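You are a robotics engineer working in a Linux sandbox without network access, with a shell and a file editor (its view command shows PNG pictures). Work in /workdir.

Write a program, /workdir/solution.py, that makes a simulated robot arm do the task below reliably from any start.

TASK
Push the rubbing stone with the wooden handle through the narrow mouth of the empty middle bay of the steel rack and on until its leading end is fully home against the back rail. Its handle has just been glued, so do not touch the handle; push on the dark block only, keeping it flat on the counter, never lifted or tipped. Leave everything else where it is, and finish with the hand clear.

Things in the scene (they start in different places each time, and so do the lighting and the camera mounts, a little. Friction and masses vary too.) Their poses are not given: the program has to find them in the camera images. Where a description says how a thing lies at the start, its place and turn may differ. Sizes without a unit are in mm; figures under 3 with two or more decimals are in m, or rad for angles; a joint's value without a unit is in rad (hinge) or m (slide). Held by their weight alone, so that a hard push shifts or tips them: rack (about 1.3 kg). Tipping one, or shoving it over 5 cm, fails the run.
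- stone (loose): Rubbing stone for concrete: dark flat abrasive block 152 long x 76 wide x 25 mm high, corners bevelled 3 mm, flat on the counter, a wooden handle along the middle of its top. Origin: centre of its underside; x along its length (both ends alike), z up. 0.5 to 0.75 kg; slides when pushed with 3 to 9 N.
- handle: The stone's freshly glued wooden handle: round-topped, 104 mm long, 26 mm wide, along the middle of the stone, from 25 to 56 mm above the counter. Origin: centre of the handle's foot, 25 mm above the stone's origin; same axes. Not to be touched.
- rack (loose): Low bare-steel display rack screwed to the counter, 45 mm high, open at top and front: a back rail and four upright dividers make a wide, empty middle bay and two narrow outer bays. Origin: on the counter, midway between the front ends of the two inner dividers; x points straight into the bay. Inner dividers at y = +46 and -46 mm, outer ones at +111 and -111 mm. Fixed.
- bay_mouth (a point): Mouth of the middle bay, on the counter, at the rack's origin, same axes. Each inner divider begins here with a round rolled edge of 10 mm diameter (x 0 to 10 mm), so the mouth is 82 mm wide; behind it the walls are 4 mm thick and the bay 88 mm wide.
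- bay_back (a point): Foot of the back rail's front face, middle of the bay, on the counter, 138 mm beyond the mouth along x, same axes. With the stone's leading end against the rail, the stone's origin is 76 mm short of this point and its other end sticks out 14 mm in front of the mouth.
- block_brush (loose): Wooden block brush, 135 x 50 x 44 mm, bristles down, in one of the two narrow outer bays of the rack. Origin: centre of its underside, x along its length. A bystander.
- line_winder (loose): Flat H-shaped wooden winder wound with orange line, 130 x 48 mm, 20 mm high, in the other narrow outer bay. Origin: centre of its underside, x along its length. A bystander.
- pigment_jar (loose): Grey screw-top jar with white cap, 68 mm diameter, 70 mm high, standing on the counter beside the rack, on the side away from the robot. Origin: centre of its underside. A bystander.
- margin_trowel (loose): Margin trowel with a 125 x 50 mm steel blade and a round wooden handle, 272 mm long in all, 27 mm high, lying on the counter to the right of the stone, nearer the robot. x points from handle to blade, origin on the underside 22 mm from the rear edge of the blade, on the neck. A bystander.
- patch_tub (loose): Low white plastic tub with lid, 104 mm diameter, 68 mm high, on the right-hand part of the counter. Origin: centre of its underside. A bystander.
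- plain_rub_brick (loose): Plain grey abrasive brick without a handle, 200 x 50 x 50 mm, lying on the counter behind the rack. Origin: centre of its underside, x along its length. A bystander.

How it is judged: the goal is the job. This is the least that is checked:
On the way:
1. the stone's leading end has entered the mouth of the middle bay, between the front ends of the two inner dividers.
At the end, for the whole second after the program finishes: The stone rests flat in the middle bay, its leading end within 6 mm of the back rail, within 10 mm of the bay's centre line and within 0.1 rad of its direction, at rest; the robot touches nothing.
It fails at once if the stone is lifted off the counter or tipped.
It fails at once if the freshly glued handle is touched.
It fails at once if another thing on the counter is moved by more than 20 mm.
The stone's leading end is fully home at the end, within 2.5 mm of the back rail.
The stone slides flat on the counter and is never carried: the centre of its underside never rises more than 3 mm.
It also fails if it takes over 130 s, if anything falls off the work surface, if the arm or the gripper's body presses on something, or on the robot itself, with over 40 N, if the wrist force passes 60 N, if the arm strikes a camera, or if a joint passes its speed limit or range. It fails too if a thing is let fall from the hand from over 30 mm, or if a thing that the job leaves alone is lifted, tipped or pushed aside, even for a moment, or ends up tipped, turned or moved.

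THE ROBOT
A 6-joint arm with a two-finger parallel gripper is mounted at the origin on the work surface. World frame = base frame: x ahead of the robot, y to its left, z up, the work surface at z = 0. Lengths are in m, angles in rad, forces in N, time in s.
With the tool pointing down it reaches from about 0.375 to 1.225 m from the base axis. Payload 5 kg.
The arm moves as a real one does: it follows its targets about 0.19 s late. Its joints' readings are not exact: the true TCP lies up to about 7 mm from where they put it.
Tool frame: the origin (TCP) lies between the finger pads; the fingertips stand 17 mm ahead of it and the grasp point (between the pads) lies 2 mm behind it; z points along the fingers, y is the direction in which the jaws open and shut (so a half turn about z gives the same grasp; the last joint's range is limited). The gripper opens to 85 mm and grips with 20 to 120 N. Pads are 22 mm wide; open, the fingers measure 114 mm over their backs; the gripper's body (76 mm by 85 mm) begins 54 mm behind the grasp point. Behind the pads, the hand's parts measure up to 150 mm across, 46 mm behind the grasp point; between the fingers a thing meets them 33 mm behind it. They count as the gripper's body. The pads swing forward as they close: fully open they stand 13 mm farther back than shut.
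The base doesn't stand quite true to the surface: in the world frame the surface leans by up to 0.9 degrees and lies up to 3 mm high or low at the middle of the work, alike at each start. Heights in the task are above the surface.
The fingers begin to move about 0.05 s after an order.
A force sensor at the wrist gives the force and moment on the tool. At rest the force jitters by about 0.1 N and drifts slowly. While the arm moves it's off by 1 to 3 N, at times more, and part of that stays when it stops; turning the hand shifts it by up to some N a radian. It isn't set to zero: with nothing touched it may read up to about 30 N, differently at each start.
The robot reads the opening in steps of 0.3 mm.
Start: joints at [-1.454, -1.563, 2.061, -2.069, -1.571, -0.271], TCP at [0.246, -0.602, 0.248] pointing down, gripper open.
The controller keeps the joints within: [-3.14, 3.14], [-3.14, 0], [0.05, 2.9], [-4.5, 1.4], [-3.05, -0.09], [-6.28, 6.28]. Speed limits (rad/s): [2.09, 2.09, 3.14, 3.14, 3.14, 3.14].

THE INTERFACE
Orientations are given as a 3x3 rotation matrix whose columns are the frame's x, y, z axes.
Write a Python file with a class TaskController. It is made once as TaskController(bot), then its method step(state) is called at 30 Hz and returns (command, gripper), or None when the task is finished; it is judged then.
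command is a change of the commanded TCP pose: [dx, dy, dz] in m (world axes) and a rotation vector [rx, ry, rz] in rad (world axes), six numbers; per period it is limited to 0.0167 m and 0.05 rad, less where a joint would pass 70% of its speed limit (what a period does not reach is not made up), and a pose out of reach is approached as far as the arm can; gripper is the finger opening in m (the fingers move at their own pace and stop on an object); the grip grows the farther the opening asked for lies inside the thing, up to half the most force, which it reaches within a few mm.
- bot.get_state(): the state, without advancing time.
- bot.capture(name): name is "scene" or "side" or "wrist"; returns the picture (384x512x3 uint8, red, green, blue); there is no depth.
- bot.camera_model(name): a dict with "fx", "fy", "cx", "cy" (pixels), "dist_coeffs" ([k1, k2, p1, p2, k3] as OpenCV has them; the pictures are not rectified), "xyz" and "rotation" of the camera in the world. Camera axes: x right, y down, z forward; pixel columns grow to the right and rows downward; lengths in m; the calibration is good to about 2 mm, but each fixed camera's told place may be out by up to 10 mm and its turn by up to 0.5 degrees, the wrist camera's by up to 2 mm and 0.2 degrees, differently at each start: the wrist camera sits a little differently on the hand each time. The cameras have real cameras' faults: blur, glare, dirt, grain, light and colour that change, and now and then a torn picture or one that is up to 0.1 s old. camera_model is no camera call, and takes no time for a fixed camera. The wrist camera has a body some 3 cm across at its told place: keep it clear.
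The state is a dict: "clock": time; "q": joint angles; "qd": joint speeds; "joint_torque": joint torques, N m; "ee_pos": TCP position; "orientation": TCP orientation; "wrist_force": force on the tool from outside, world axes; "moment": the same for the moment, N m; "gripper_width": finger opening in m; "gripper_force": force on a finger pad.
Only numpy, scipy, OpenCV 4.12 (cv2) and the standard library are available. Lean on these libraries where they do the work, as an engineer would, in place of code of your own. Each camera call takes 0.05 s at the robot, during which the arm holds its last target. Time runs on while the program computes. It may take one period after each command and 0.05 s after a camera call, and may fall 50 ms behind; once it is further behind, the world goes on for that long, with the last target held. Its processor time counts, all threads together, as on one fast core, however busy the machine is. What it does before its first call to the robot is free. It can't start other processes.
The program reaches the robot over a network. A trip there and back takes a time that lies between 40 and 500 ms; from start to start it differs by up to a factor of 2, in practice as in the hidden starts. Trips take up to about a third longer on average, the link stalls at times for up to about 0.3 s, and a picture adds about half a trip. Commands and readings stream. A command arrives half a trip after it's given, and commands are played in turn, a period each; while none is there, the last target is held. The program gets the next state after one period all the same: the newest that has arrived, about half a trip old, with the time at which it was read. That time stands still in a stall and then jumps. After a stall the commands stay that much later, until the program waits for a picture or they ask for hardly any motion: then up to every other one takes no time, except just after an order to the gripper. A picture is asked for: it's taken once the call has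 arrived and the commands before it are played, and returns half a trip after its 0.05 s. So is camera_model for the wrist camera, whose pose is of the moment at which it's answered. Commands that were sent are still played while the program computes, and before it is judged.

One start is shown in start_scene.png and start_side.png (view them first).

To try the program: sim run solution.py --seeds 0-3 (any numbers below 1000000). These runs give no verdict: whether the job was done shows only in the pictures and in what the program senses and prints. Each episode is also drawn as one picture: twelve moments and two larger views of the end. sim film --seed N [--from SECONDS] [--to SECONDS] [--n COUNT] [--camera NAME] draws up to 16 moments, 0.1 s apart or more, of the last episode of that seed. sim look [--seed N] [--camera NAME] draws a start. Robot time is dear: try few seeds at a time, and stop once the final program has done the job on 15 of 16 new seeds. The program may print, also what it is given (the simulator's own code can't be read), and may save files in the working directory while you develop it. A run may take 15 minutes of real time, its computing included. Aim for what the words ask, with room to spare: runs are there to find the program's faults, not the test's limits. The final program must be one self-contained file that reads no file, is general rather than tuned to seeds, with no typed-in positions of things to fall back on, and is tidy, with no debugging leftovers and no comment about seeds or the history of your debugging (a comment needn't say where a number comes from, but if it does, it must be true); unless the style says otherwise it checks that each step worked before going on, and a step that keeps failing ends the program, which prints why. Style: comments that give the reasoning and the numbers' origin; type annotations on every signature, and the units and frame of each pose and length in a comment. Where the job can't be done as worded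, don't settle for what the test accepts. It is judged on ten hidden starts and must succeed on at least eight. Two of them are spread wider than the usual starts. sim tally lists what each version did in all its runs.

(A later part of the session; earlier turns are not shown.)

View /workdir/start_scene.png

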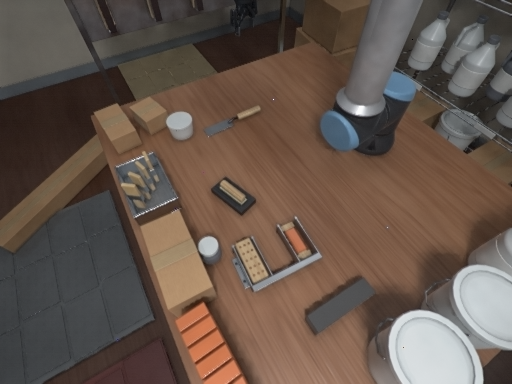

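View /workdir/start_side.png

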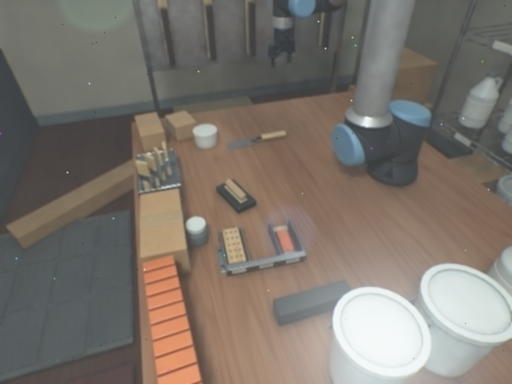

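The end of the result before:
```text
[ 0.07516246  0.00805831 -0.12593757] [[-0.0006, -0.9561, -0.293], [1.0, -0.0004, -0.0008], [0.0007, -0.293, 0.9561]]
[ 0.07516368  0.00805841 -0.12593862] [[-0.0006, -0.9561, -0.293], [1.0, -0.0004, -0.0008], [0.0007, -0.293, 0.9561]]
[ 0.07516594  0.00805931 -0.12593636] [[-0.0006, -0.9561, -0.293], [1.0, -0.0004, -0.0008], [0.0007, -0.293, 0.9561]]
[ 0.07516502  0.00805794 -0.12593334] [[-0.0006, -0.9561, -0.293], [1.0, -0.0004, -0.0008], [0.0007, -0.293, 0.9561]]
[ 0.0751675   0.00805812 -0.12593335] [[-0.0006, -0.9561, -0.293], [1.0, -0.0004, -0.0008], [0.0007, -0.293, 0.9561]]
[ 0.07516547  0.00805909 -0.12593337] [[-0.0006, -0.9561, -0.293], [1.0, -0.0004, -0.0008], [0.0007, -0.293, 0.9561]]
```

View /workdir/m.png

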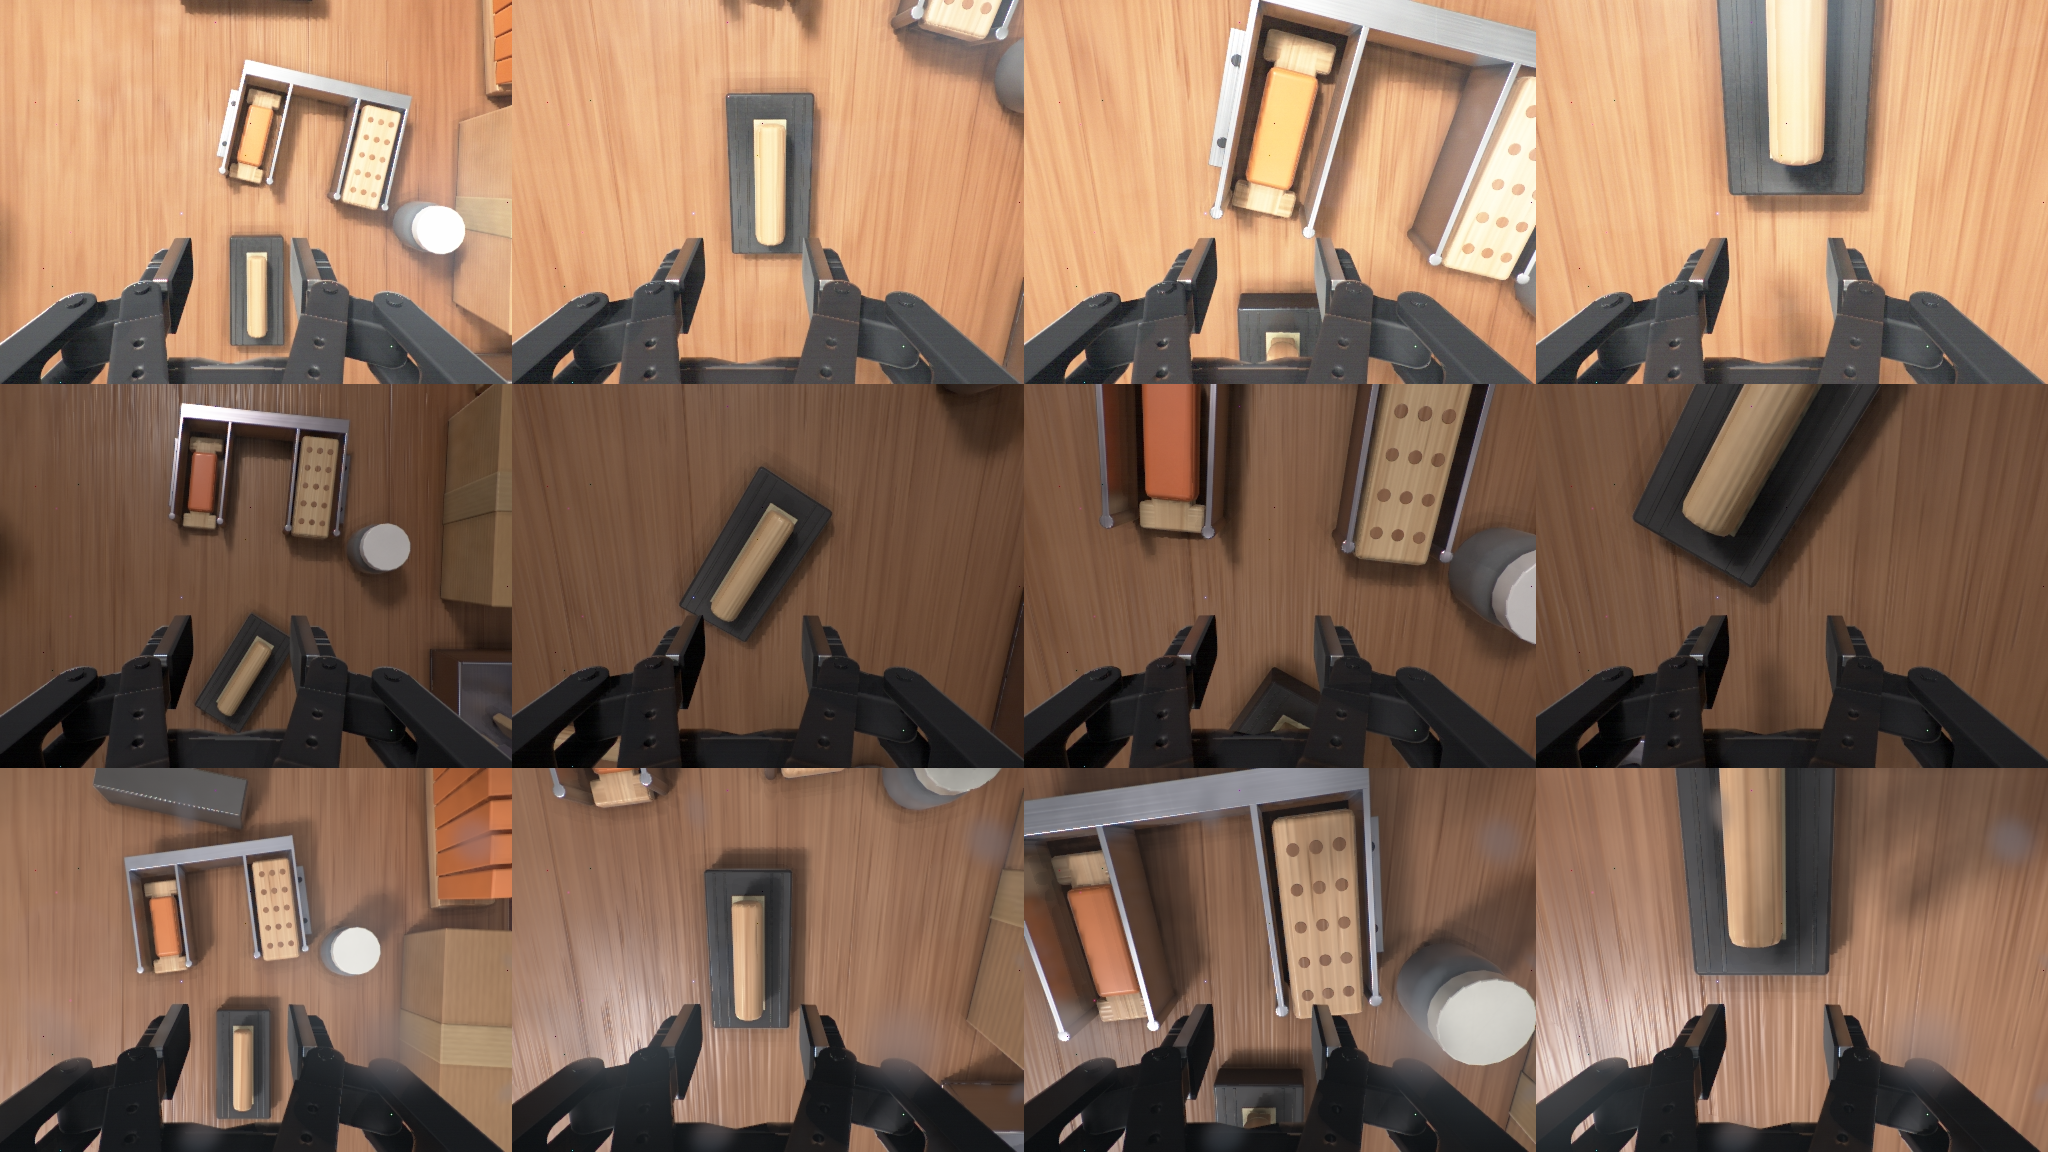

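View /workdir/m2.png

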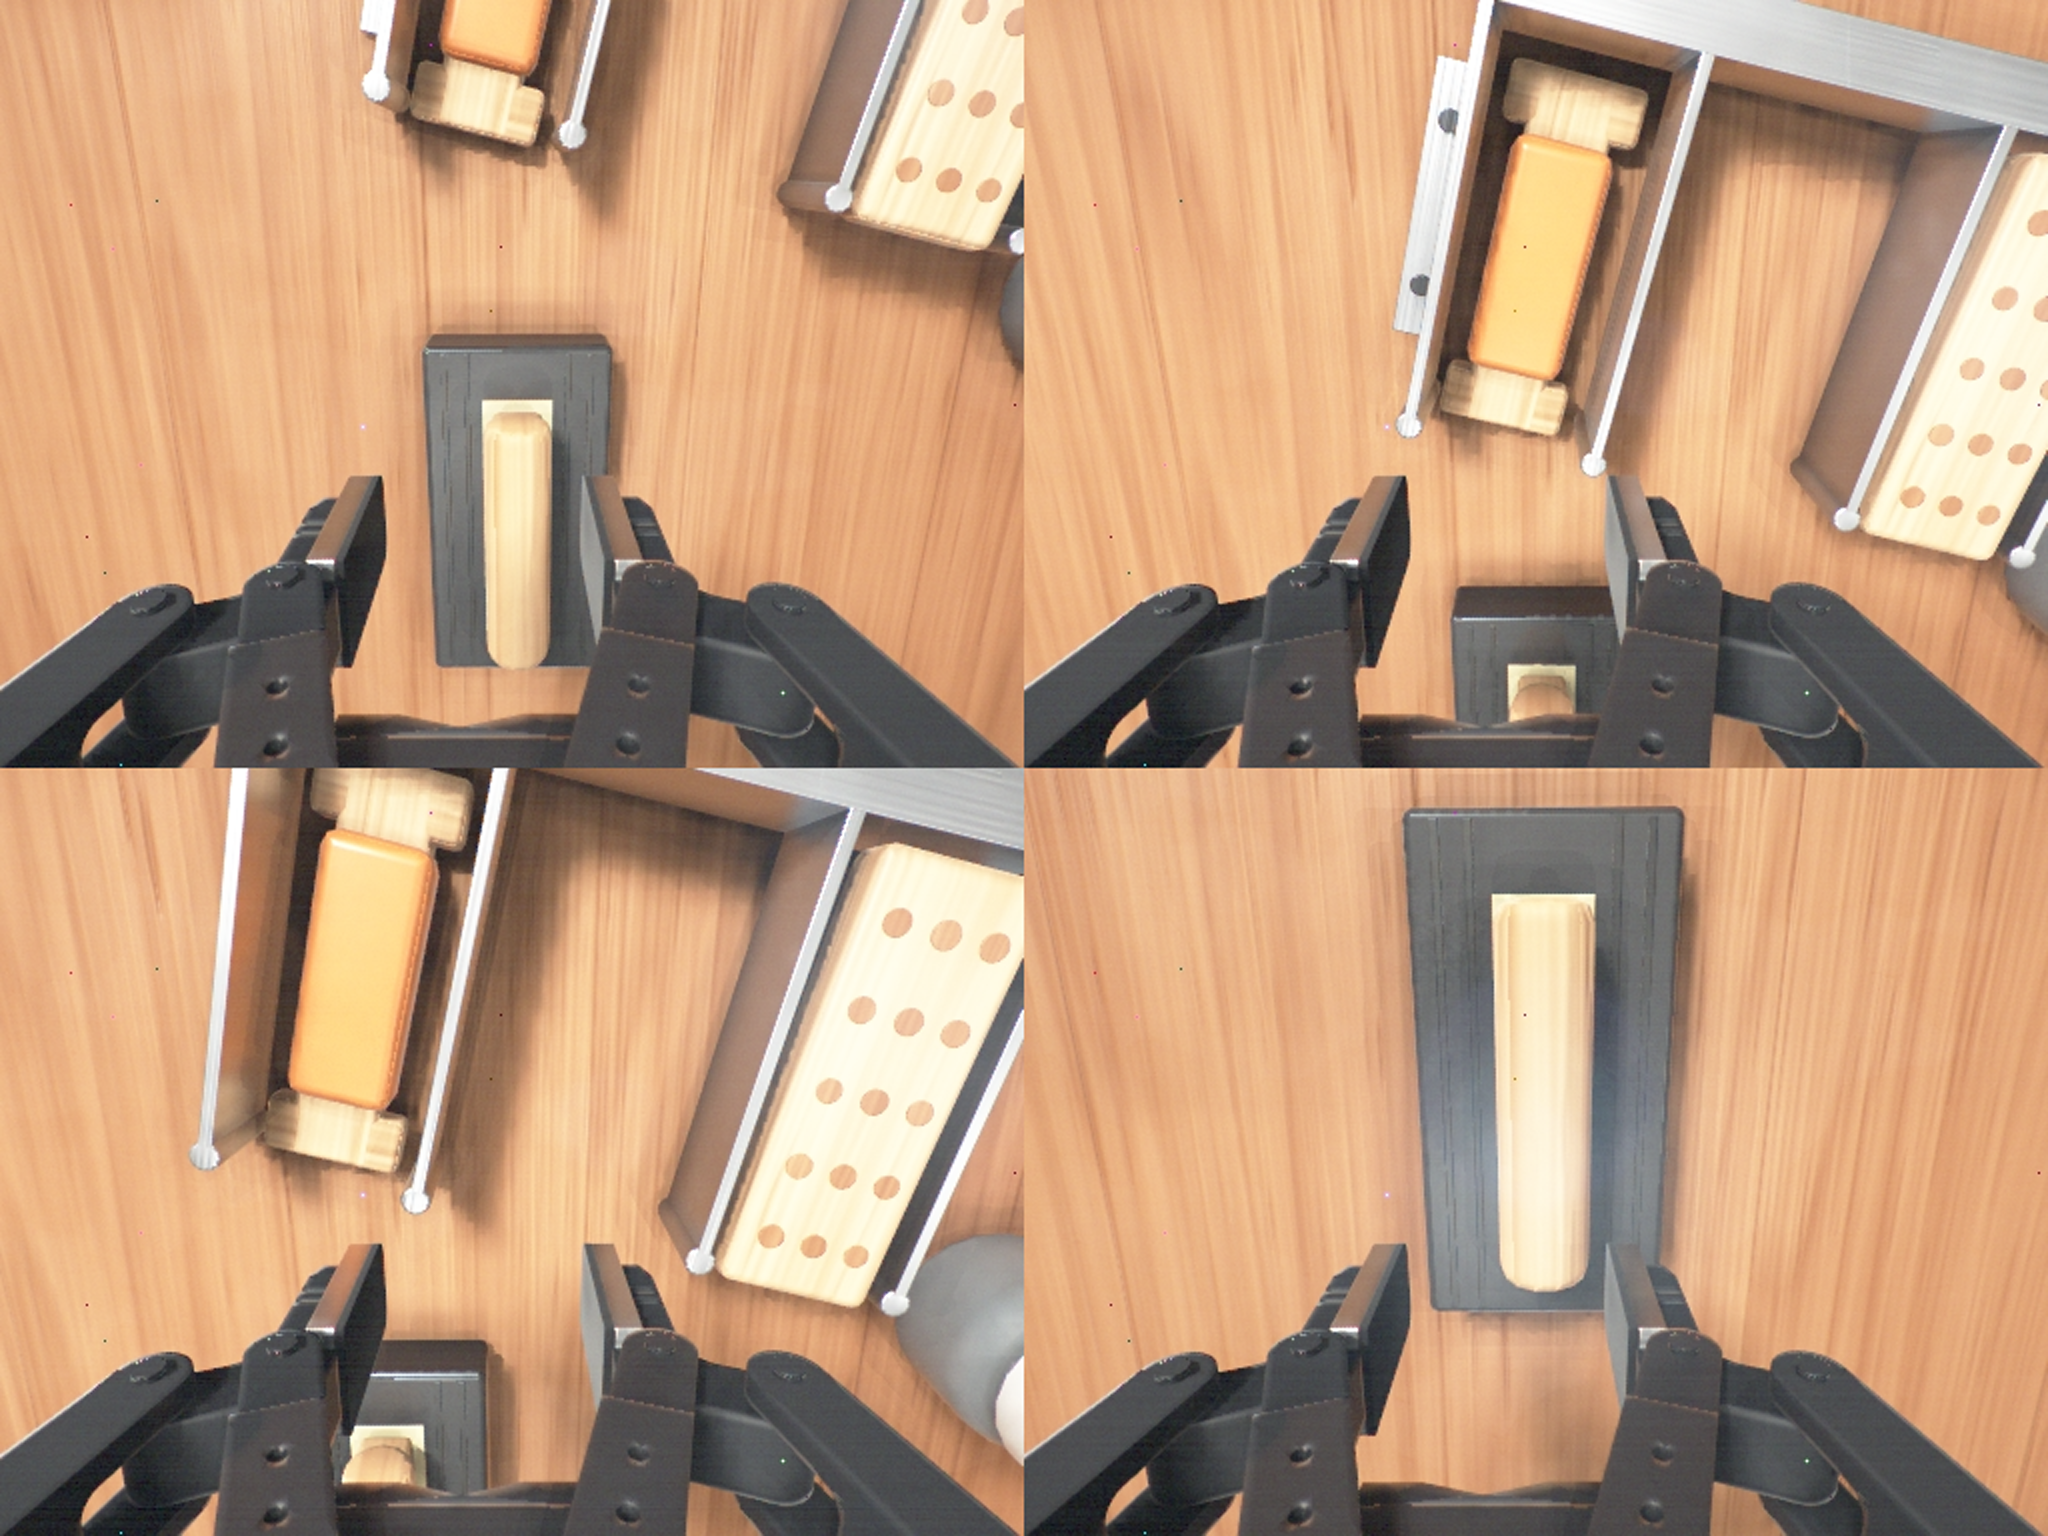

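```bash
cd /workdir; cat > p1.py <<'E'
"""Push the rubbing stone into the middle bay of the rack, with two fingertips on its dark block.

Method
  1. The scene camera finds stone and rack roughly; the wrist camera then fits their edges.
  2. The half-open fingers make a two-point pusher. Within a cone of motions such a pusher
     carries the stone along as if fixed to it (stable pushing, Lynch and Mason 1996). A search
     picks pushes inside that cone: on the long sides where needed, and last on the rear end.
  3. Each push goes in short strokes, and a picture after each stroke corrects the next.
  4. The last millimetres are crept until the rail is felt, and a picture checks the result.

Conventions: lengths in m, angles in rad, forces in N, times in s. A "pose" is a planar
(x, y, yaw) array; each use names its frame. The hand always points down, and its pose is that
of the TCP with the yaw of the tool's x axis, which is the push direction and the camera's side.
"""
from __future__ import annotations

from dataclasses import dataclass
from typing import Any, Callable, Generator, Optional

import cv2
import numpy as np
from scipy.ndimage import gaussian_filter1d, map_coordinates
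from scipy.optimize import least_squares
from scipy.spatial.transform import Rotation

Array = np.ndarray
Steps = Generator[Array, None, Any]  # yields one command per period, may return a result

# Sizes from the task description (m).
STONE_HALF_LENGTH, STONE_HALF_WIDTH, STONE_HEIGHT = 0.076, 0.038, 0.025
HANDLE_HALF_LENGTH, HANDLE_HALF_WIDTH = 0.052, 0.013
RACK_HEIGHT, BAY_DEPTH, WALL_HALF, POST_RADIUS = 0.045, 0.138, 0.002, 0.005
DIVIDERS_Y = (-0.111, -0.046, 0.046, 0.111)  # rack frame
MOUTH_HALF = 0.041
JAR_RADIUS, JAR_HEIGHT = 0.034, 0.070
PAD_HALF = 0.011  # from the tool axis to the pushing side of the pads, along tool x
RAIL_WIDTH = 0.020  # the rail's top, as the wrist pictures show it; only for the coarse search
HOME_X = BAY_DEPTH - STONE_HALF_LENGTH  # the stone's origin when home, rack frame


class Failure(Exception):
    """A step that cannot be completed; the message says why."""


# ---------------------------------------------------------------- planar geometry
# All of these broadcast over leading axes.

def wrap(angle: Array | float, period: float = 2 * np.pi) -> Array | float:
    """The equivalent angle (rad) nearest to zero."""
    return (angle + period / 2) % period - period / 2


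def compose(a: Array, b: Array) -> Array:
    """Pose b, given in the frame of pose a, expressed in a's parent frame."""
    a, b = np.asarray(a, float), np.asarray(b, float)
    c, s = np.cos(a[..., 2]), np.sin(a[..., 2])
    return np.stack([a[..., 0] + c * b[..., 0] - s * b[..., 1],
                     a[..., 1] + s * b[..., 0] + c * b[..., 1], a[..., 2] + b[..., 2]], -1)


def relative(a: Array, b: Array) -> Array:
    """Pose b expressed in the frame of pose a; both are given in one frame."""
    a, b = np.asarray(a, float), np.asarray(b, float)
    return compose(a * [0, 0, -1], b - a * [1, 1, 0])


def twist_between(a: Array, b: Array) -> Array:
    """The constant twist (m, m, rad; a's frame) that takes pose a along an arc to pose b."""
    step = relative(a, b)
    half = step[..., 2] / 2
    chord = compose(step * [0, 0, -0.5], step)[..., :2]
    return np.concatenate([chord / np.sinc(half / np.pi)[..., None], step[..., 2:]], -1)


def along(a: Array, twist: Array) -> Array:
    """The pose reached from pose a by a twist given in a's frame."""
    half = twist * [0, 0, 0.5]
    chord = twist * [1, 1, 0] * np.sinc(half[..., 2:] / np.pi)
    return compose(a, compose(half, chord + half))


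def tip_reach(opening: float) -> float:
    """How far the fingertips stand ahead of the TCP (m) at a finger opening (m).

    17 mm when shut and 13 mm less when fully open; the pads swing on an arc, hence the square.
    """
    return 0.017 - 0.013 * (opening / 0.085) ** 2


# ---------------------------------------------------------------- pictures

@dataclass
class Picture:
    """A picture with the model of the camera that took it."""
    rgb: Array
    model: dict[str, Any]  # as bot.camera_model gives it, world frame
    tool: Optional[tuple[Array, Array]] = None  # wrist only: TCP position (m), rotation; world
    opening: float = 0.0  # wrist only: finger opening (m)

    def project(self, points: Array) -> Array:
        """Pixels (column, row) of world points (m). Both lenses have radial distortion only."""
        m = self.model
        local = (points - m["xyz"]) @ m["rotation"]
        plane = local[..., :2] / np.maximum(local[..., 2:], 1e-3)
        r2 = np.sum(plane ** 2, -1, keepdims=True)
        k1, k2, _, _, k3 = m["dist_coeffs"]
        return plane * (1 + r2 * (k1 + r2 * (k2 + r2 * k3))) * [m["fx"], m["fy"]] + [m["cx"], m["cy"]]

    def sees(self, points: Array) -> Array:
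        """Which world points (m) are inside the picture and not behind the fingers."""
        pixels = self.project(points)
        seen = np.all((pixels > 3) & (pixels < np.array(self.rgb.shape[1::-1]) - 4), -1)
        if self.tool is None:
            return seen
        position, rotation = self.tool
        eye = (self.model["xyz"] - position) @ rotation  # tool frame
        rays = (points - self.model["xyz"]) @ rotation
        # Where each ray crosses the plane of the pads' near side, and of their far side.
        run = np.maximum(-rays[..., :1], 1e-6)
        near, far = (eye + rays * (eye[0] - x) / run for x in (PAD_HALF, -PAD_HALF))
        past_tips = near[..., 2] > tip_reach(self.opening) + 0.003
        between = (np.abs(far[..., 1]) < self.opening / 2 - 0.004) & (near[..., 2] > -0.020)
        return seen & (past_tips | between)

    def channel(self, weights: tuple[float, float, float]) -> Array:
        """A weighted sum of red, green and blue."""
        return self.rgb.astype(np.float32) @ np.float32(weights)


# Wood is reddish, the stone dark and neutral, bare steel bluish, the jar's cap white. These
# mixes keep their contrast to the wood in shadow and under glare.
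WOODNESS, STEELNESS, WHITENESS = (1.0, 0.0, -0.4), (-0.6, 0.0, 1.0), (0.0, 0.0, 1.0)


# ---------------------------------------------------------------- coarse search

def stone_pattern(x: Array, y: Array) -> Array:
    """WOODNESS expected at (x, y) (m, stone frame): a dark block with a light handle."""
    block = (np.abs(x) < STONE_HALF_LENGTH) & (np.abs(y) < STONE_HALF_WIDTH)
    handle = (np.abs(x) < HANDLE_HALF_LENGTH) & (np.abs(y) < HANDLE_HALF_WIDTH)
    return 1.0 - block + 0.8 * handle


def rack_pattern(x: Array, y: Array) -> Array:
    """STEELNESS expected at (x, y) (m, from the middle of the bay, rack axes) on the rack's top."""
    x = x + BAY_DEPTH / 2
    off_divider = np.min([np.abs(y - middle) for middle in DIVIDERS_Y], 0)
    walls = (off_divider < 1.5 * WALL_HALF) & (x > 0) & (x < BAY_DEPTH)
    posts = np.hypot(x - POST_RADIUS, off_divider) < POST_RADIUS
    rail = (x >= BAY_DEPTH) & (x < BAY_DEPTH + RAIL_WIDTH) & (np.abs(y) < DIVIDERS_Y[-1])
    return 1.0 * (walls | posts | rail)


def jar_pattern(x: Array, y: Array) -> Array:
    """WHITENESS expected at (x, y) (m, from the centre of the jar's cap)."""
    return 1.0 * (np.hypot(x, y) < JAR_RADIUS)


def search(picture: Picture, image: Array, pattern: Callable[[Array, Array], Array], size: float,
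           centre: Array, span: float, yaws: Array, cell: float,
           allowed: Optional[Callable[[Array], Array]] = None) -> tuple[Array, float]:
    """Match a flat pattern, of half-size `size` (m), in a top view of one channel of a picture.

    The view has cells of `cell` (m), lies level through `centre` (m, world), and is searched to
    `span` (m) each way. `allowed` may rule out world poses. Returns the best world pose and its
    normalised correlation.
    """
    rim, reach = round(size / cell), round(span / cell)
    offsets = np.arange(-rim - reach, rim + reach + 1) * cell
    grid = centre + np.stack([*np.meshgrid(offsets, offsets), np.zeros((len(offsets),) * 2)], -1)
    seen = picture.sees(grid).astype(np.float32)
    view = cv2.remap(image, picture.project(grid).astype(np.float32), None, cv2.INTER_LINEAR)

    def band_pass(a: Array, valid: Array) -> Array:
        """Drop grain, and light that varies over more than a third of the pattern."""
        fine, broad = (cv2.GaussianBlur(a * valid, (0, 0), s) / (cv2.GaussianBlur(valid, (0, 0), s) + 1e-6)
                       for s in (0.8, rim / 3))
        return (fine - broad) * valid

    view = band_pass(view, seen)
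    view += np.float32(0.01 * view.std() * (np.indices(view.shape).sum(0) % 2))  # no 0/0 where unseen
    middles = grid[rim:-rim, rim:-rim] * [1, 1, 0]
    near = np.arange(-rim, rim + 1) * cell
    patch = np.stack([*np.meshgrid(near, near), np.zeros((len(near),) * 2)], -1)
    best_pose, best_score = middles[reach, reach], -1.0
    for yaw in yaws:
        local = relative([0, 0, yaw], patch)
        template = pattern(local[..., 0], local[..., 1]).astype(np.float32)
        scores = cv2.matchTemplate(view, band_pass(template, np.ones_like(template)), cv2.TM_CCOEFF_NORMED)
        if allowed is not None:
            scores[~allowed(middles + [0, 0, yaw])] = -1.0
        _, score, _, (column, row) = cv2.minMaxLoc(scores)
        if score > best_score:
            best_pose, best_score = middles[row, column] + [0, 0, yaw], score
    return best_pose, best_score


def spot_stone(picture: Picture, centre: Array, span: float, yaws: Array,
               cell: float) -> tuple[Array, float]:
    """The stone's rough world pose, within `span` (m) of `centre` (m, world x, y), and its score."""
    # The logarithm makes a dark block count for more than bright clutter.
    image = np.log(np.maximum(picture.channel(WOODNESS), 0) + 15)
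    return search(picture, image, stone_pattern, 0.104, np.r_[centre, STONE_HEIGHT], span, yaws, cell)


def spot_rack(picture: Picture, stone: Array, centre: Array, span: float, yaws: Array,
              cell: float) -> tuple[Array, float]:
    """Rough world pose of the rack whose bay is near `centre` (m, world x, y), and its score."""
    def opens_towards_stone(middles: Array) -> Array:
        """The stone (world pose) lies outside the bay, within 45 degrees of straight ahead."""
        ahead = relative(middles, stone)
        return (ahead[..., 0] < -BAY_DEPTH) & (np.abs(ahead[..., 1]) < -ahead[..., 0])

    middle, score = search(picture, picture.channel(STEELNESS), rack_pattern, 0.145,
                           np.r_[centre, RACK_HEIGHT], span, yaws, cell, opens_towards_stone)
    return compose(middle, [-BAY_DEPTH / 2, 0, 0]), score


# ---------------------------------------------------------------- edge fitting

@dataclass
class Fix:
    """Where a thing is, as the wrist camera and the joint readings have it."""
    pose: Array  # world
    floor: float  # world height of the counter under its origin (m)
    support: float = 0.0  # share of its visible edge samples that lay on edges in the picture


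def line_samples(start: tuple[float, float], end: tuple[float, float], z: float,
                 normal: tuple[float, float]) -> Array:
    """Rows (x, y, z, normal x, normal y), about every 2.5 mm along a level edge (m)."""
    count = int(np.hypot(*np.subtract(end, start)) / 0.0025) + 1
    return np.c_[np.linspace(start, end, count), np.tile([z, *normal], (count, 1))]


def stone_edges(eye: Array) -> Array:
    """The block's outline seen from `eye` (m, stone frame); z from its top, normals outward."""
    edges = []
    a, b, bevel = STONE_HALF_LENGTH, STONE_HALF_WIDTH, 0.005  # keeps off the 3 mm bevels
    for side in (-1, 1):
        # A face that is turned to the camera puts its foot on the outline, not its top.
        z_end, z_side = (-STONE_HEIGHT * (side * eye[i] > half) for i, half in enumerate((a, b)))
        edges.append(line_samples((side * a, bevel - b), (side * a, b - bevel), z_end, (side, 0)))
        edges.append(line_samples((bevel - a, side * b), (a - bevel, side * b), z_side, (0, side)))
    return np.vstack(edges)


def rack_edges() -> Array:
    """The outline of the rack's top (m, rack frame); z from its top, normals into the steel."""
    edges = []
    turn = np.radians(np.arange(60, 301, 20))  # the part of a rolled edge clear of its wall
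    rim = np.c_[np.cos(turn), np.sin(turn)]
    for y in DIVIDERS_Y:
        edges.append(np.c_[[POST_RADIUS, y] + POST_RADIUS * rim, 0 * turn, -rim])
        for side in (-1, 1):
            wall = y + side * WALL_HALF
            edges.append(line_samples((0.014, wall), (BAY_DEPTH - 0.006, wall), 0, (0, -side)))
    for low, high in zip(DIVIDERS_Y, DIVIDERS_Y[1:]):
        edges.append(line_samples((BAY_DEPTH, low + 0.006), (BAY_DEPTH, high - 0.006), 0, (1, 0)))
    return np.vstack(edges)


def fit_edges(picture: Picture, image: Array, edges: Array, height: float, guess: Fix,
              reaches: tuple[float, ...], floor_doubt: float) -> Fix:
    """Refine a thing's pose so that its edges fall on steps in one channel of a picture.

    `edges` are rows as line_samples makes them, with normals towards the brighter side and z
    from the thing's top, which is `height` (m) above the counter. Each round looks as far as the
    next of `reaches` (m) along the normals. `floor_doubt` (m) is the doubt in the guess's height.
    """
    # Unknowns: x, y, yaw, world height of the top, and two tilts. The weak pull towards the guess
    # settles what a partial view leaves open; the tilts' doubt is the counter's stated lean.
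    start = np.r_[guess.pose, guess.floor + height, 0.0, 0.0]
    doubt = np.array([0.01, 0.01, 0.1, floor_doubt, 0.015, 0.015])

    def place(unknowns: Array, points: Array) -> Array:
        """World points (m) of points in the thing's frame."""
        return Rotation.from_euler("xyz", unknowns[[4, 5, 2]]).apply(points) + unknowns[[0, 1, 3]]

    estimate, support = start, 0.0
    image = cv2.GaussianBlur(image, (0, 0), 0.6)
    for reach in reaches:
        visible = edges[picture.sees(place(estimate, edges[:, :3]))]
        if len(visible) < 20:
            return Fix(guess.pose, guess.floor, 0.0)
        points, nudge = visible[:, :3], 1e-3 * np.c_[visible[:, 3:], np.zeros(len(visible))]
        pixels = picture.project(place(estimate, points))
        tangents = picture.project(place(estimate, points + np.cross([0, 0, 1], nudge))) - pixels
        pixels_per_m = np.median(np.linalg.norm(tangents, axis=1)) / 1e-3
        tangents /= np.linalg.norm(tangents, axis=1, keepdims=True)
        normals = tangents[:, ::-1] * [-1, 1]  # the view from above mirrors the turn

        # The steepest rise along each normal, averaged a little along the edge.
        offsets = np.arange(-1, 1.001, 0.25 / max(reach * pixels_per_m, 2.0)) * max(reach * pixels_per_m, 2.0)
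        lines = pixels[:, None] + offsets[:, None] * normals[:, None]
        profiles = sum(map_coordinates(image, (lines + k * tangents[:, None])[..., ::-1].transpose(2, 0, 1),
                                       order=1, mode="nearest") for k in (-1, 0, 1))
        rises = gaussian_filter1d(profiles, 2.0, axis=1, order=1, mode="nearest")
        peaks, strength = rises.argmax(1), rises.max(1)
        found = (strength > 0.15 * np.percentile(strength, 75)) & (peaks > 0) & (peaks < len(offsets) - 1)
        targets = lines[np.arange(len(lines)), peaks]

        def misses(unknowns: Array) -> Array:
            """Distance (pixels) of each sample from the edge found for it."""
            return np.sum((picture.project(place(unknowns, points)) - targets) * normals, 1)

        estimate = least_squares(lambda u: np.r_[misses(u)[found], (u - start) / doubt], estimate,
                                 loss="cauchy", f_scale=max(0.5, reach * pixels_per_m / 6),
                                 x_scale=doubt, max_nfev=12).x
        support = float(np.mean(found & (np.abs(misses(estimate)) < 1.0)))
    return Fix(estimate[:3], estimate[3] - height, support)


def fit_stone(picture: Picture, guess: Fix, floor_doubt: float) -> Fix:
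    """The stone, from a guess that is good to some 8 mm; `floor_doubt` in m."""
    eye = relative(guess.pose, picture.model["xyz"] * [1, 1, 0])
    return fit_edges(picture, picture.channel(WOODNESS), stone_edges(eye), STONE_HEIGHT, guess,
                     (0.010, 0.005, 0.002, 0.0012), floor_doubt)


def fit_rack(picture: Picture, guess: Fix, floor_doubt: float) -> Fix:
    """The rack, from a guess that is good to some 4 mm; `floor_doubt` in m."""
    return fit_edges(picture, picture.channel(STEELNESS), rack_edges(), RACK_HEIGHT, guess,
                     (0.006, 0.003, 0.0015, 0.0012), floor_doubt)
E
cat > t1.py <<'E'
from p1 import *
import pickle,glob,time
np.set_printoptions(precision=4,suppress=True)
def draw(pic,fix,edges,h,out,col):
    P=compose(fix.pose,edges[:,:3]*[1,1,0]);P[:,2]=edges[:,2]+fix.floor+h
    for p in pic.project(P)[pic.sees(P)]: cv2.circle(out,(int(p[0]*2+1),int(p[1]*2+1)),1,col,-1)
if __name__=='__main__':
  outs=[]
  for f in sorted(glob.glob('data/p_*')):
    D=pickle.load(open(f,'rb'))
    sc=Picture(D[0][1],D[0][2]);t=time.time()
    s,a=spot_stone(sc,np.array([.65,0]),.5,np.radians(np.arange(0,180,7.5)),.005)
    r,b=spot_rack(sc,s,s[:2],.35,np.radians(np.arange(-180,180,5)),.005)
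    print(s,a,r,b,time.time()-t)
    S=Fix(s,0);Rk=Fix(r,0)
    for i,d in enumerate(D[2:]):
        pic=Picture(d[1],d[2],(d[3]['ee_pos'],d[3]['orientation']),d[3]['gripper_width']);t=time.time()
        if i==0:
            s,a=spot_stone(pic,s[:2],.03,s[2]+np.radians(np.arange(-10,11,2.5)),.002)
            r,b=spot_rack(pic,s,compose(r,[.069,0,0])[:2],.03,r[2]+np.radians(np.arange(-10,11,1.5)),.002);print(s,a,r,b)
            S=Fix(s,0);Rk=Fix(r,0)
        S2=fit_stone(pic,S,.01);R2=fit_rack(pic,Rk,.01)
        print(i,S2.pose,round(S2.floor,4),round(S2.support,2),'|',R2.pose,round(R2.floor,4),round(R2.support,2),round(time.time()-t,2))
        if i==0:S,Rk=S2,R2
        if i in(0,3):
            out=cv2.resize(d[1][...,::-1],None,fx=2,fy=2);draw(pic,S2,stone_edges(relative(S.pose,pic.model['xyz']*[1,1,0])),.025,out,(0,255,0));draw(pic,R2,rack_edges(),.045,out,(0,0,255));outs.append(out)
  cv2.imwrite('m.png',np.vstack([np.hstack(outs[i:i+2]) for i in (0,2)]))
E
python3 t1.py
```

View /workdir/m.png

```text
[0.515  0.015  1.5708] 0.6712132096290588 [0.5771 0.1484 1.309 ] 0.6985104084014893 0.19615554809570312
[0.529  0.011  1.5708] 0.5308238863945007 [0.5915 0.1478 1.3439] 0.742153525352478
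0 [0.5314 0.0066 1.5763] 0.0002 1.0 | [0.5923 0.1471 1.3477] 0.0057 0.95 0.13
1 [0.5323 0.0086 1.576 ] 0.0009 1.0 | [0.5932 0.1475 1.3477] 0.0057 0.94 0.04
2 [0.5326 0.0079 1.5753] 0.0005 1.0 | [0.5937 0.1486 1.3451] 0.0055 0.9 0.05
3 [0.5314 0.0066 1.5763] 0.0002 0.0 | [0.5938 0.1491 1.3465] 0.0064 0.93 0.03
4 [0.5314 0.0066 1.5763] 0.0002 0.0 | [0.5939 0.149  1.3461] 0.0061 0.94 0.04
5 [0.5324 0.0097 1.5759] 0.0003 1.0 | [0.5923 0.1471 1.3477] 0.0057 0.0 0.02
6 [0.5322 0.0089 1.5752] -0.0009 1.0 | [0.5923 0.1471 1.3477] 0.0057 0.0 0.02
[ 0.535  -0.105   1.0472] 0.7760930061340332 [0.544  0.0863 1.4835] 0.7188311815261841 0.16412115097045898
[ 0.531  -0.111   1.0036] 0.4773852229118347 [0.5428 0.0884 1.4661] 0.8293861746788025
0 [ 0.5307 -0.1165  1.0146] 0.0003 1.0 | [0.5433 0.0882 1.4696] 0.0038 0.94 0.13
1 [ 0.5318 -0.1138  1.013 ] -0.0012 1.0 | [0.5433 0.0882 1.4696] 0.0038 0.0 0.02
2 [ 0.5335 -0.1166  1.0134] -0.0078 1.0 | [0.5433 0.0882 1.4696] 0.0038 0.0 0.02
3 [ 0.5307 -0.1165  1.0146] 0.0003 0.0 | [0.5447 0.0901 1.4678] 0.0036 0.95 0.03
4 [ 0.5307 -0.1165  1.0146] 0.0003 0.0 | [0.5449 0.0902 1.4684] 0.0033 0.92 0.03
5 [ 0.532  -0.1132  1.013 ] -0.0023 1.0 | [0.5433 0.0882 1.4696] 0.0038 0.0 0.03
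6 [ 0.5314 -0.1135  1.0152] -0.0032 1.0 | [0.5433 0.0882 1.4696] 0.0038 0.0 0.02
[0.6    0.08   1.5708] 0.6428239345550537 [0.572  0.207  1.7453] 0.688150942325592 0.1725151538848877
[0.592  0.078  1.5708] 0.48272573947906494 [0.567  0.2066 1.7017] 0.8317672610282898
0 [0.5933 0.0806 1.5836] 0.0063 0.91 | [0.5665 0.2075 1.7001] 0.006 1.0 0.13
1 [0.593  0.0838 1.5707] 0.0006 0.79 | [0.5661 0.2092 1.7019] 0.0027 0.87 0.04
2 [0.593  0.0807 1.5771] 0.0015 0.9 | [0.5668 0.2095 1.6999] 0.0055 0.95 0.04
3 [0.5933 0.0806 1.5836] 0.0063 0.0 | [0.5665 0.2098 1.6993] 0.006 0.99 0.03
4 [0.5933 0.0806 1.5836] 0.0063 0.0 | [0.5664 0.2098 1.6987] 0.0053 0.97 0.04
5 [0.5928 0.0665 1.5718] 0.0003 1.0 | [0.5665 0.2075 1.7001] 0.006 0.0 0.02
6 [0.5928 0.0857 1.5714] -0.0003 0.71 | [0.5665 0.2075 1.7001] 0.006 0.0 0.02
```

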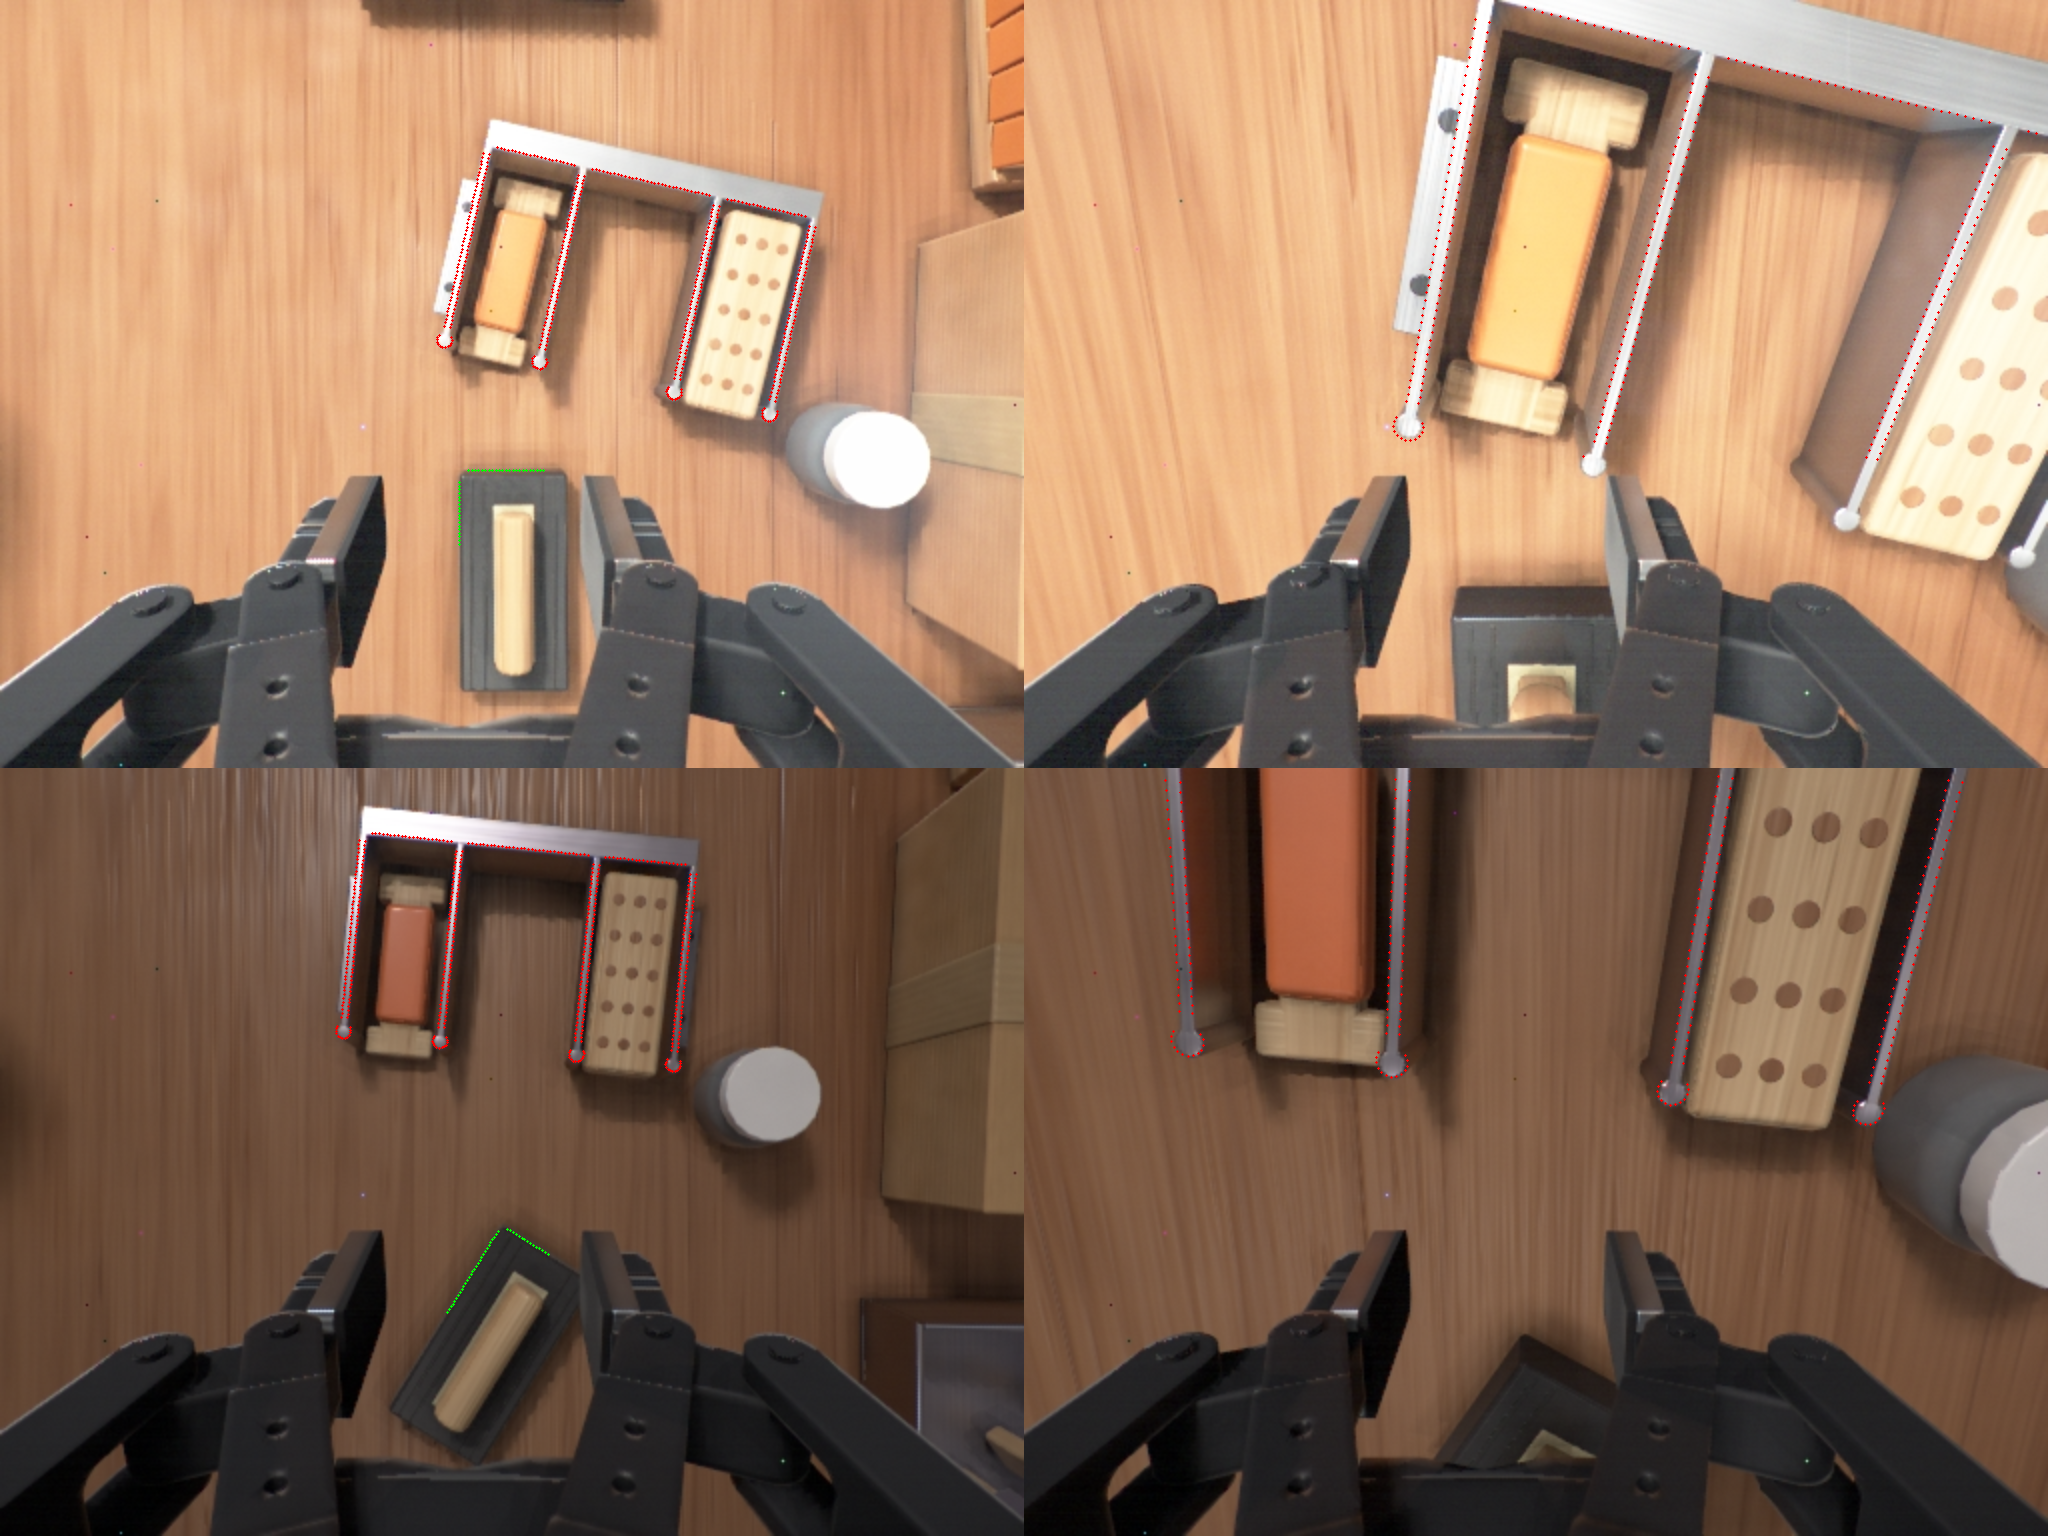

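```bash
cd /workdir; cat > t2.py <<'E'
from t1 import *
rows=[]
for f,g in [('data/p_602_82.pk',[.593,.084,1.571]),('data/p_522_18.pk',[.5323,.0086,1.576])]:
    D=pickle.load(open(f,'rb'));row=[]
    for i in (3,8):
        d=D[i];pic=Picture(d[1],d[2],(d[3]['ee_pos'],d[3]['orientation']),d[3]['gripper_width'])
        S=fit_stone(pic,Fix(np.array(g),0),.01);print(S)
        out=cv2.resize(d[1][...,::-1],None,fx=2,fy=2);draw(pic,S,stone_edges(relative(S.pose,pic.model['xyz']*[1,1,0]))[::2],.025,out,(0,255,0))
        w=cv2.cvtColor(np.clip(cv2.resize(pic.channel(WOODNESS),None,fx=2,fy=2)*1.7,0,255).astype('u1'),8)
        row+=[out[60:560,280:700],w[60:560,280:700]]
        if i==8:
            print(d[1][100,154:176].T);print(d[1][100,288:306].T);print(d[1][188:214,230].T)
    rows.append(np.hstack(row))
cv2.imwrite('m.png',cv2.resize(np.vstack(rows),None,fx=1.2,fy=1.2))
E
python3 t2.py
```

View /workdir/m.png

```text
Fix(pose=array([0.593 , 0.0836, 1.5708]), floor=np.float64(0.0005734718453089815), support=0.7658227848101266)
Fix(pose=array([0.5928, 0.0858, 1.5715]), floor=np.float64(-0.0002798498995252169), support=0.7078651685393258)
[[85 84 84 84 84 83 83 80 74 80 78 75 62 72 76 76 76 72 72 69 69 69]
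 [84 83 83 83 83 83 82 80 73 79 78 75 61 72 75 75 74 71 71 68 68 68]
 [85 85 85 84 84 84 83 82 75 80 79 76 63 73 75 76 76 73 73 70 70 70]]
[[54 54 55 55 57 48 50 59 83 73 75 79 82 81 82 86 90 91]
 [54 53 54 54 55 44 45 49 67 54 56 58 61 60 61 64 67 69]
 [55 55 55 54 55 45 45 45 59 44 46 48 50 49 49 52 54 55]]
[[ 69  69  71  71  72  73  74  75  77  80  81  82  83  84  85  88  91  85
   92 115 125 128 129 129 130 131]
 [ 68  69  70  70  72  73  74  75  76  80  81  82  82  84  84  87  89  83
   86  96  94  93  94  95  95  96]
 [ 70  71  72  72  74  75  76  76  78  81  82  84  84  85  86  89  90  83
   83  86  78  74  74  75  75  75]]
Fix(pose=array([0.5323, 0.0086, 1.5759]), floor=np.float64(0.0008942796669608559), support=1.0)
Fix(pose=array([0.5322, 0.0089, 1.575 ]), floor=np.float64(-0.0008599765384653575), support=1.0)
[[238 238 239 239 240 243 240 237 235 232 232 234 236 236 235 229 227 223
  225 226 224 224]
 [189 188 189 188 188 191 188 184 180 176 175 178 183 184 184 177 172 167
  170 172 171 170]
 [144 143 144 144 143 145 142 140 138 134 133 135 138 139 140 136 133 127
  130 131 131 130]]
[[179 109  80  75  75  74  71  77  80  69  76  78  81  83  82  91  98 101]
 [143  89  79  80  79  79  76  80  81  71  80  82  84  86  85  95 101 103]
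 [121  79  78  83  82  81  77  83  86  77  85  86  88  90  88  97 103 106]]
[[138 139 139 137 120 100 101 136 154 153 150 151 144 148 145 153 156 156
  161 165 166 173 181 194 205 225]
 [137 138 137 137 119  97  90 112 121 119 116 116 109 114 111 119 119 117
  123 126 126 133 138 148 156 175]
 [136 137 138 138 119  94  83  96  98  94  92  93  87  93  88  94  95  93
   97 100 100 107 110 118 123 137]]
```

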